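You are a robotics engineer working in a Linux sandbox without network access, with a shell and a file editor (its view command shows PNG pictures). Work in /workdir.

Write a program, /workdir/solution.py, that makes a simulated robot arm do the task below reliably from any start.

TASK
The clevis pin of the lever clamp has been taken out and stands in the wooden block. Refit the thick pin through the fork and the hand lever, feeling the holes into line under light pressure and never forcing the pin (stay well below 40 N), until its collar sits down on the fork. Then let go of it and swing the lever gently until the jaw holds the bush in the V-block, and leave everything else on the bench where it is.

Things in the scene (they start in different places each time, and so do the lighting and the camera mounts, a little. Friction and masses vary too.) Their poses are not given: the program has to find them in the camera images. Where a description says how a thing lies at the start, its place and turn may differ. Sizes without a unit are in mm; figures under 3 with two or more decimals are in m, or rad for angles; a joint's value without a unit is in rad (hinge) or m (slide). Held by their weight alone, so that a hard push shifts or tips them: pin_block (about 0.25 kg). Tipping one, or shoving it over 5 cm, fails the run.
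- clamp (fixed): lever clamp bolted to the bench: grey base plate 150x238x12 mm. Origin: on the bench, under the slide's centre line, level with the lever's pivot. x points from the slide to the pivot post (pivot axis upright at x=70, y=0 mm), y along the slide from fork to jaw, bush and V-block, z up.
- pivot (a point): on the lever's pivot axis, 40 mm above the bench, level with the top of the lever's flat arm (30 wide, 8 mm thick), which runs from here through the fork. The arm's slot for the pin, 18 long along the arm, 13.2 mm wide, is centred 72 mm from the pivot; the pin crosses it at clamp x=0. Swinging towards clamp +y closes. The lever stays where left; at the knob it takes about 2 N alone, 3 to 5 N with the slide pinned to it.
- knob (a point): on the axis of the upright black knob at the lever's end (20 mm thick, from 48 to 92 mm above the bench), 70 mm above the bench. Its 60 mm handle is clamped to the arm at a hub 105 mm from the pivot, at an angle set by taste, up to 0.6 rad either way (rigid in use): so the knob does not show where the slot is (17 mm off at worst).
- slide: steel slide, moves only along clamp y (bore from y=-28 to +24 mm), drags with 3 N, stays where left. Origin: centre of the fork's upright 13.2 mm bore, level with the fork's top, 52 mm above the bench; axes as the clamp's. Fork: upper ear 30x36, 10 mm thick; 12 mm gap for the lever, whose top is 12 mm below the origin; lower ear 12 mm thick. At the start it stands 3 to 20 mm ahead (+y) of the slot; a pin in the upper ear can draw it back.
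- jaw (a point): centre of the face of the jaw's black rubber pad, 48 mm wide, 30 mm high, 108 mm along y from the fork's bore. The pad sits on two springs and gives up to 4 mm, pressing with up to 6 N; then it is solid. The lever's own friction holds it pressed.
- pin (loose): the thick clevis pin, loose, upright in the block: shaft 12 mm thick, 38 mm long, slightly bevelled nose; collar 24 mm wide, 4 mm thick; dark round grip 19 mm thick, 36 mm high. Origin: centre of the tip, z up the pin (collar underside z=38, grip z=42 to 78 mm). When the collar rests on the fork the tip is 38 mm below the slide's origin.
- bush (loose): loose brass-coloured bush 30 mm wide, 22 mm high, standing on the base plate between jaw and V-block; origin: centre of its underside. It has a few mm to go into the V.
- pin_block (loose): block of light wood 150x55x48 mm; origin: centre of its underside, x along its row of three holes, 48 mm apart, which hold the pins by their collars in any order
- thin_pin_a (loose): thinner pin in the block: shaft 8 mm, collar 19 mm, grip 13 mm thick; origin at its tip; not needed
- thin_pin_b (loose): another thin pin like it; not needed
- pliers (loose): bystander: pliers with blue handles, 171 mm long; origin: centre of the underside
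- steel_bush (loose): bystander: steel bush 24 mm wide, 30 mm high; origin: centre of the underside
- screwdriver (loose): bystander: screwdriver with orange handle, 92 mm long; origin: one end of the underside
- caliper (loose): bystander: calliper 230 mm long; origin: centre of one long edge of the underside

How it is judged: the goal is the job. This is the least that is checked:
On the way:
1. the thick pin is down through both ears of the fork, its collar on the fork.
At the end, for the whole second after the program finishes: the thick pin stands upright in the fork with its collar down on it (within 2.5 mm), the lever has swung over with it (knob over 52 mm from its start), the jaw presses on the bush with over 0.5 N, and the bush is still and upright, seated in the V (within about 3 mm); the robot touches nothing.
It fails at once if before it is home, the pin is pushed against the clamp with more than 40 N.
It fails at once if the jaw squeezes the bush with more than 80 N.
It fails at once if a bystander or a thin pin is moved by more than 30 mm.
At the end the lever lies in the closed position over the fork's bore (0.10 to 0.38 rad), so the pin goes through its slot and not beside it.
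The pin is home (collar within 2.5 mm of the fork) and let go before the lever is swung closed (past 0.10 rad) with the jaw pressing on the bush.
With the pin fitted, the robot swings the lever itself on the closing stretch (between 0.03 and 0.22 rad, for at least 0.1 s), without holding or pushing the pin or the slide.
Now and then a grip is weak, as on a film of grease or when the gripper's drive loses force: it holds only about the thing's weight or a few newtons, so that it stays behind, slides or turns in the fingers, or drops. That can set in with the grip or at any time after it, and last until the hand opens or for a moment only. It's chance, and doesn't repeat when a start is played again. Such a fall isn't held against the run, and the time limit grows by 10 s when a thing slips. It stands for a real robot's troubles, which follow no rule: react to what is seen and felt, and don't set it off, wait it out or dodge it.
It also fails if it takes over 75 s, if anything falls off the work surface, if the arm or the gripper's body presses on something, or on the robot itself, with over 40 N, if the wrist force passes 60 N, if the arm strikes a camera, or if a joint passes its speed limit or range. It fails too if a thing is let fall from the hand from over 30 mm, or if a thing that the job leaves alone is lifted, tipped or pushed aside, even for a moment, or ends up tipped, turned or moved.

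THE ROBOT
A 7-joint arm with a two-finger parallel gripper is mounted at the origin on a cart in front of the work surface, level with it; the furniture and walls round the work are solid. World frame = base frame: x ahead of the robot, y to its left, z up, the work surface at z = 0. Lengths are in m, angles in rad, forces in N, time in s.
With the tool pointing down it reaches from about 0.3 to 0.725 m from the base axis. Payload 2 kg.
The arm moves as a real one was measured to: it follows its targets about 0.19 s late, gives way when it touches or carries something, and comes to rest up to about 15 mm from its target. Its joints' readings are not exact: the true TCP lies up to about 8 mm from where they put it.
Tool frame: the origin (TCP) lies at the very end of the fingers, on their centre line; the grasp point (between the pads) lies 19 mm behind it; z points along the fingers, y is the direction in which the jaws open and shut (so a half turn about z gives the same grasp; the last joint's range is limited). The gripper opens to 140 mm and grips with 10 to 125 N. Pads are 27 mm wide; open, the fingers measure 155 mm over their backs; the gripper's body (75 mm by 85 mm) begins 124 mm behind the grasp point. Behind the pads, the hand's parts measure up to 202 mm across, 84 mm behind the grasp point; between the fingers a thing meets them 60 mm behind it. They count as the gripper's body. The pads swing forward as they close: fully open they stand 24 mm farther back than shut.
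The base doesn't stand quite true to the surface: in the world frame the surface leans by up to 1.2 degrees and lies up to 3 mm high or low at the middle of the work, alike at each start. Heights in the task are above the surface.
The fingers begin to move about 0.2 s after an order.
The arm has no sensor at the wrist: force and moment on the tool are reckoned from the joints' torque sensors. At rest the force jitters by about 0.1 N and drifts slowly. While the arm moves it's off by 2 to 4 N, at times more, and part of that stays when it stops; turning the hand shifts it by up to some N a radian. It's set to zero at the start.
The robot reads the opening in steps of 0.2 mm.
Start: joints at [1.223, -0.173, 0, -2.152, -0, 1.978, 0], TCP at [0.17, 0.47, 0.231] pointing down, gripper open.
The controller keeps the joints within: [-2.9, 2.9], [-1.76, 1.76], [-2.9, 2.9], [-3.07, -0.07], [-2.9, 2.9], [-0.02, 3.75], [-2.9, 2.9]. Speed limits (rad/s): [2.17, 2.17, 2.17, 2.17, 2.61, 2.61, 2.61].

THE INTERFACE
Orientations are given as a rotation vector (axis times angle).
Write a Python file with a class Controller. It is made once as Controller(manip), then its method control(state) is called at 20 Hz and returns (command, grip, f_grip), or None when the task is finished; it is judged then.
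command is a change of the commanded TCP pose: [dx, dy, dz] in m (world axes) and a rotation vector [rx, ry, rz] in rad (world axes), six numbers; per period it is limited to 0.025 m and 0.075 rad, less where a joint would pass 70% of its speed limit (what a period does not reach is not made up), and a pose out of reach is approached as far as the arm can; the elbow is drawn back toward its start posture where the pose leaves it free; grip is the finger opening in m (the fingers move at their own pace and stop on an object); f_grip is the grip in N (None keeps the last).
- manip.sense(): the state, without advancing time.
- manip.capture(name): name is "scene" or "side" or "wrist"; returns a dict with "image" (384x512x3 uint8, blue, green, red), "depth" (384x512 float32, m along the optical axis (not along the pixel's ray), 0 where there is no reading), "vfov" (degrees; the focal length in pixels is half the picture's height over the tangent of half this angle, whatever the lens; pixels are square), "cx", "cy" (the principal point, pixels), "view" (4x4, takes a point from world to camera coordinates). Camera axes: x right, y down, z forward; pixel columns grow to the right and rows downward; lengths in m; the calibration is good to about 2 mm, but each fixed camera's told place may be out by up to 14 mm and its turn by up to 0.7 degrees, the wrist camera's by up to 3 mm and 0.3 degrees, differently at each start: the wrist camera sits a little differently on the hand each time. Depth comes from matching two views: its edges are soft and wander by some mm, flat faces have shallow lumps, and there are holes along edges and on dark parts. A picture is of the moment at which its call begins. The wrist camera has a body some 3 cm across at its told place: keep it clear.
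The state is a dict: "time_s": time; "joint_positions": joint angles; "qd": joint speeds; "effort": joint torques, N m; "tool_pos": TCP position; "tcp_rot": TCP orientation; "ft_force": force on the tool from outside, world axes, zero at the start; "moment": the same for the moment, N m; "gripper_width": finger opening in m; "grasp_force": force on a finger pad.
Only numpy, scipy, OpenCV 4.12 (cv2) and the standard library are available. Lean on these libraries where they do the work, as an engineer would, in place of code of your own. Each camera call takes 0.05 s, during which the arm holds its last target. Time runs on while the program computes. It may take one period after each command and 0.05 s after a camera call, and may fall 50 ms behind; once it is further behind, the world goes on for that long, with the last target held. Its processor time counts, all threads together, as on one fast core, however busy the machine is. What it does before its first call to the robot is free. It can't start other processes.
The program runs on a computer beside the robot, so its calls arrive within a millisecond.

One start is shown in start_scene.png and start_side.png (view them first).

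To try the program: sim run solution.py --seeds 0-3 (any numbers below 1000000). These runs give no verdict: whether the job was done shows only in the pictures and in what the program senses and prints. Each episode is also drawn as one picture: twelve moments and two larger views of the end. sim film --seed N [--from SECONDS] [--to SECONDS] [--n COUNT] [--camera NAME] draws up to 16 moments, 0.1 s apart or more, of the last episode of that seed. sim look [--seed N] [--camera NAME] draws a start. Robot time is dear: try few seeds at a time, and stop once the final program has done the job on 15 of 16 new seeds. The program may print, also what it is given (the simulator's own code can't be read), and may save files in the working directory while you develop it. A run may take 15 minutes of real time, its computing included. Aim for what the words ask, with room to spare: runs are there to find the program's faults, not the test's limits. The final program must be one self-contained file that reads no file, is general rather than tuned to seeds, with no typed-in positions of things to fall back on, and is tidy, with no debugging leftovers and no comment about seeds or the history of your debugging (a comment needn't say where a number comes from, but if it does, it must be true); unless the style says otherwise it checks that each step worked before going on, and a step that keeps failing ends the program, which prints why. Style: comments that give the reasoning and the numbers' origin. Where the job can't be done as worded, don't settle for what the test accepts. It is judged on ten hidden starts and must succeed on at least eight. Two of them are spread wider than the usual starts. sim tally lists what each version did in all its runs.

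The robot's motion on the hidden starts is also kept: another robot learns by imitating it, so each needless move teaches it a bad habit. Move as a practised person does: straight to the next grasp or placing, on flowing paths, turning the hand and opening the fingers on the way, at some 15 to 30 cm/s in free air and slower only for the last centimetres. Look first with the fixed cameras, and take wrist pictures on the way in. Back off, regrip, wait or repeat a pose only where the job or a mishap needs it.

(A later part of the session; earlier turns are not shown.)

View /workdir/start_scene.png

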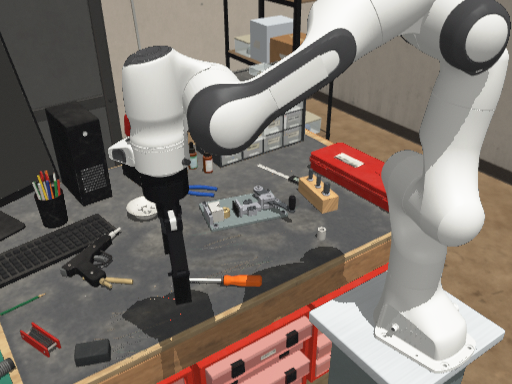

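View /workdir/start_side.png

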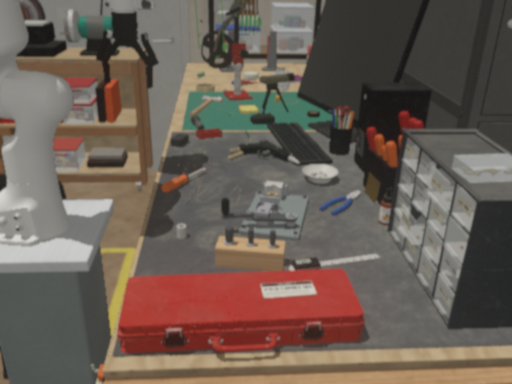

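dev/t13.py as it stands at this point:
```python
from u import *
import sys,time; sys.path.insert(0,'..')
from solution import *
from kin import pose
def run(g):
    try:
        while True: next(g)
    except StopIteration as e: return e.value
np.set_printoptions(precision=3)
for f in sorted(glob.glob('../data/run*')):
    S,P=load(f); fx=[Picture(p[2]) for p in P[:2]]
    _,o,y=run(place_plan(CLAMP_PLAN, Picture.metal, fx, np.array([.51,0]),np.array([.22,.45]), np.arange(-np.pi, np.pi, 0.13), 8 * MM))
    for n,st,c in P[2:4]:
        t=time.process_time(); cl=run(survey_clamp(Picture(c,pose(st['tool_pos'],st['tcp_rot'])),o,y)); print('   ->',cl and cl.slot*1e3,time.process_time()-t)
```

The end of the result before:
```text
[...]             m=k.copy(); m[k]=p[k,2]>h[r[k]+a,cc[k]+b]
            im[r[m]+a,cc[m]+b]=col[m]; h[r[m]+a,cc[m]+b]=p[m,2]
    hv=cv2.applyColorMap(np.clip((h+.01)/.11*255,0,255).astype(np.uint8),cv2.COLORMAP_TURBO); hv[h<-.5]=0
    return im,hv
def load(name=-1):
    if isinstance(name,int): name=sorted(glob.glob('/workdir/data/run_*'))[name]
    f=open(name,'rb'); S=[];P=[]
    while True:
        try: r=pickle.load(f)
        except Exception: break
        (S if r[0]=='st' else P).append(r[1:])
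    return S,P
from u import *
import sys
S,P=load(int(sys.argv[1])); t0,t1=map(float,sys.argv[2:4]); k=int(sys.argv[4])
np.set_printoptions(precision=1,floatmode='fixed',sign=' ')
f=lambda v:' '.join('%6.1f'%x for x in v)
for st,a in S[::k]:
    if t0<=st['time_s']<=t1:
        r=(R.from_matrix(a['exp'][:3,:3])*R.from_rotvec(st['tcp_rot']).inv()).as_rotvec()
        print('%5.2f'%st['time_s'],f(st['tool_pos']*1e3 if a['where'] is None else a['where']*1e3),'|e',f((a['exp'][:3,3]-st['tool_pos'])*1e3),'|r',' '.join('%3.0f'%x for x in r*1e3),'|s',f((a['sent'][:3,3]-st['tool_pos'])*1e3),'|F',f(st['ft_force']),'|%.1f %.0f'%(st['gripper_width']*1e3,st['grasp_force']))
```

```bash
cd /workdir && sed -n 1036,1106p solution.py; cd dev; OMP_NUM_THREADS=1 python t13.py | grep -v '^    \['; cat t14.py
```

```text

        yield from self.until(step, patience)
        print("%.2f feel" % arm.time, self.tip(site) / MM, arm.force - self.no_load, arrived(self.tip(site)))  #DBG
        return arrived(self.tip(site))

    def enter_upper_ear(self):
        def inside(tip):
            return tip[2] < -5.5 * MM  # past the bevel, which was felt to be about 4 mm long

        def straight(t):
            return np.zeros(2) if self.tip()[2] > -2 * MM else None

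        self.no_load = self.arm.force.copy()
        if (yield from self.feel(straight, FEEL_FORCE, inside, 3.5, stop_on_stall=True)):
            return True
        if not (yield from self.feel(spiral, FEEL_FORCE, inside, 4.5)):
            return False
        self.clamp.slide = shifted(self.clamp.slide, self.clamp.slide[:3, :2] @ self.tip()[:2])
        return True

    def feel_for_slot(self):
        """Draw the slide back with the pin, then let the pin find the lever's slot."""
        def through(tip):
            return tip[2] < -LEVER_DEPTH - 5.5 * MM

        def sweep(t):
            return slot + [0, np.interp(t, [0, 0.8, 2.2, 4.0, 6.0], [0, -4, 4, -7, 6]) * MM]

        slot = self.clamp.slot
        # The tip stays above the lever until it is nearly over the slot: from far ahead it could
        # drop beside the lever instead.
        yield from self.feel(lambda t: slot, FEEL_FORCE, lambda tip: abs(tip[1] - slot[1]) < 5 * MM, 3.0, floor=-8 * MM)
        if not ((yield from self.feel(lambda t: slot, FEEL_FORCE, through, 2.5, stop_on_stall=True))
                or (yield from self.feel(sweep, FEEL_FORCE, through, 6.0))):
            raise Mishap("the pin does not find the lever's slot")

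    def seat_pin(self):
        def home(tip):
            return tip[2] < 3 * MM - SHAFT_LENGTH

        def seated(_):
            return (self.arm.force - self.no_load) @ self.clamp.up > 4

        centre = self.tip()[:2]
        if not ((yield from self.feel(lambda t: None, SEAT_FORCE, home, 3.0, stop_on_stall=True))
                or (yield from self.feel(lambda t: centre + spiral(t), SEAT_FORCE, home, 3.0))):
            raise Mishap("the pin sticks short of home")
        yield from self.feel(lambda t: None, FEEL_FORCE, seated, 0.8)

    def let_go_of_pin(self):
        """Open the hand, and see that the pin is home and in the slot."""
        clamp, pin = self.clamp, self.arm.pose @ self.held
        yield from self.open_hand()
        pic = self.look()
        pin = see_standing_pin(pic, pin)
        clamp.see_lever(pic)
        print("home", None if pin is None else (pic.height_of(pin[:3, 3]) + SHAFT_LENGTH - FORK_TOP, to_local(clamp.slide, pin[:3, 3]) / MM), clamp.slot / MM)  #DBG
        if pin is None or collar_gap(pic, pin) > 2 * MM:
            raise Mishap("the pin's collar is not down on the fork")
        if abs(to_local(clamp.slide, pin[:3, 3])[1] - clamp.slot[1]) > 8 * MM:  # beside the lever it is 21 mm
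            raise Mishap("the pin stands beside the lever")

    # Closing the clamp.

    def close_lever(self):
        arm, clamp = self.arm, self.clamp
        for _ in range(3):
            # 16 mm above the fork the fingertips clear the hub and hold the knob's upper half.
            arm.go(frame(clamp.point(clamp.knob, 16 * MM), -clamp.up, arm.pose[:3, 0]), speed=0.2)
            solid = (yield from self.close_hand(KNOB_GRIP, 3 * MM)) and (yield from self.swing_lever())
            yield from self.open_hand()
survey 1.17 0.54 0.85 0.87 0.66 [0.532 0.06 ] yaw 0.044 rough -0.374 swing -0.274 [0.07  0.008] 196
   -> [  0.    -12.123] 0.22097621200000006
survey 1.25 0.51 0.82 0.89 0.74 [0.533 0.058] yaw 0.053 rough -0.331 swing -0.276 [0.07  0.007] 305
   -> [  0.    -12.737] 0.24037114799999992
survey 1.16 0.50 0.86 0.87 0.70 [0.531 0.06 ] yaw 0.045 rough -0.367 swing -0.278 [0.07  0.008] 203
   -> [  0.    -12.306] 0.20809102300000015
survey 1.24 0.48 0.81 0.91 0.72 [0.533 0.059] yaw 0.052 rough -0.335 swing -0.278 [0.07  0.007] 322
   -> [  0.    -12.789] 0.2151154580000001
survey 0.95 0.63 0.80 0.84 0.84 [0.554 0.035] yaw -0.259 rough -0.373 swing -0.283 [0.07  0.005] 217
   -> [  0.    -15.662] 0.21574506199999988
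survey 1.00 0.62 0.80 0.79 0.73 [0.554 0.033] yaw -0.251 rough -0.343 swing -0.278 [0.07  0.004] 268
   -> [  0.    -15.941] 0.22495923600000012
survey 0.74 0.57 0.75 0.85 0.72 [0.543 0.064] yaw -0.133 rough -0.372 swing -0.295 [0.07  0.001] 178
   -> [  0.    -19.866] 0.1155807289999995
survey 0.63 0.70 0.74 0.85 0.76 [0.542 0.064] yaw -0.149 rough -0.385 swing -0.317 [0.07  0.003] 225
   -> [  0.    -20.214] 0.12454542499999999
survey 0.83 0.82 0.84 0.93 0.70 [0.534 0.13 ] yaw -0.174 rough -0.272 swing -0.191 [0.07  0.005] 140
   -> [ 0.   -8.22] 0.19805625099999968
survey 0.64 0.74 0.82 0.00 0.38 [0.533 0.128] yaw -0.152 rough -0.278 swing -0.215 [0.071 0.007] 298
   -> None 0.18534970600000023
survey 1.00 0.63 0.86 0.92 0.88 [0.54  0.067] yaw -0.081 rough -0.332 swing -0.260 [0.07  0.007] 185
   -> [  0.    -11.571] 0.15345672700000001
survey 0.84 0.67 0.83 0.88 0.79 [0.539 0.066] yaw -0.085 rough -0.333 swing -0.272 [0.07  0.008] 289
   -> [  0.    -11.975] 0.16418844299999868
survey 0.99 0.53 0.82 0.73 0.79 [0.518 0.115] yaw 0.154 rough -0.336 swing -0.259 [0.07  0.006] 173
   -> [  0.   -12.83] 0.22004085999999923
survey 0.73 0.67 0.00 0.59 0.30 [0.518 0.113] yaw 0.161 rough -0.565 swing -0.497 [0.07  0.001] 207
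   -> None 0.18420591799999997
from u import *
import sys,time,io,contextlib; sys.path.insert(0,'..')
from solution import *
from kin import pose
def run(g):
    try:
        while True: next(g)
    except StopIteration as e: return e.value
ims=[]
for f in sorted(glob.glob('../data/run*'))[:6]:
    S,P=load(f); fx=[Picture(p[2]) for p in P[:2]]
    _,o,y=run(place_plan(CLAMP_PLAN, Picture.metal, fx, np.array([.51,0]),np.array([.22,.45]), np.arange(-np.pi, np.pi, 0.13), 8 * MM))
    n,st,c=P[2]; p=Picture(c,pose(st['tool_pos'],st['tcp_rot'])); cl=run(survey_clamp(p,o,y))
    L=p.standing(p.foot_of(cl.point(cl.pivot)),0,bearing(cl.slide[:3,0])-cl.swing)
    X,Y=np.meshgrid(np.arange(-125,20,.2),np.arange(-30,30,.2)); uv=p.pixels(to_world(L,np.dstack([X,-Y,X*0+40])*MM))
    im=cv2.remap(p.image,uv,None,cv2.INTER_CUBIC); h=cv2.remap(p.height,uv,None,0); hv=cv2.applyColorMap(np.clip((h-.028)/.024*255,0,255).astype(np.uint8),cv2.COLORMAP_TURBO)
    for I in(im,hv):
        for yy in(-15,0,15): cv2.line(I,(0,150+yy*5),(725,150+yy*5),(255,0,255))
    ims.append(np.hstack([im,hv]))
cv2.imwrite('../pics/a.png',np.vstack(ims))
```

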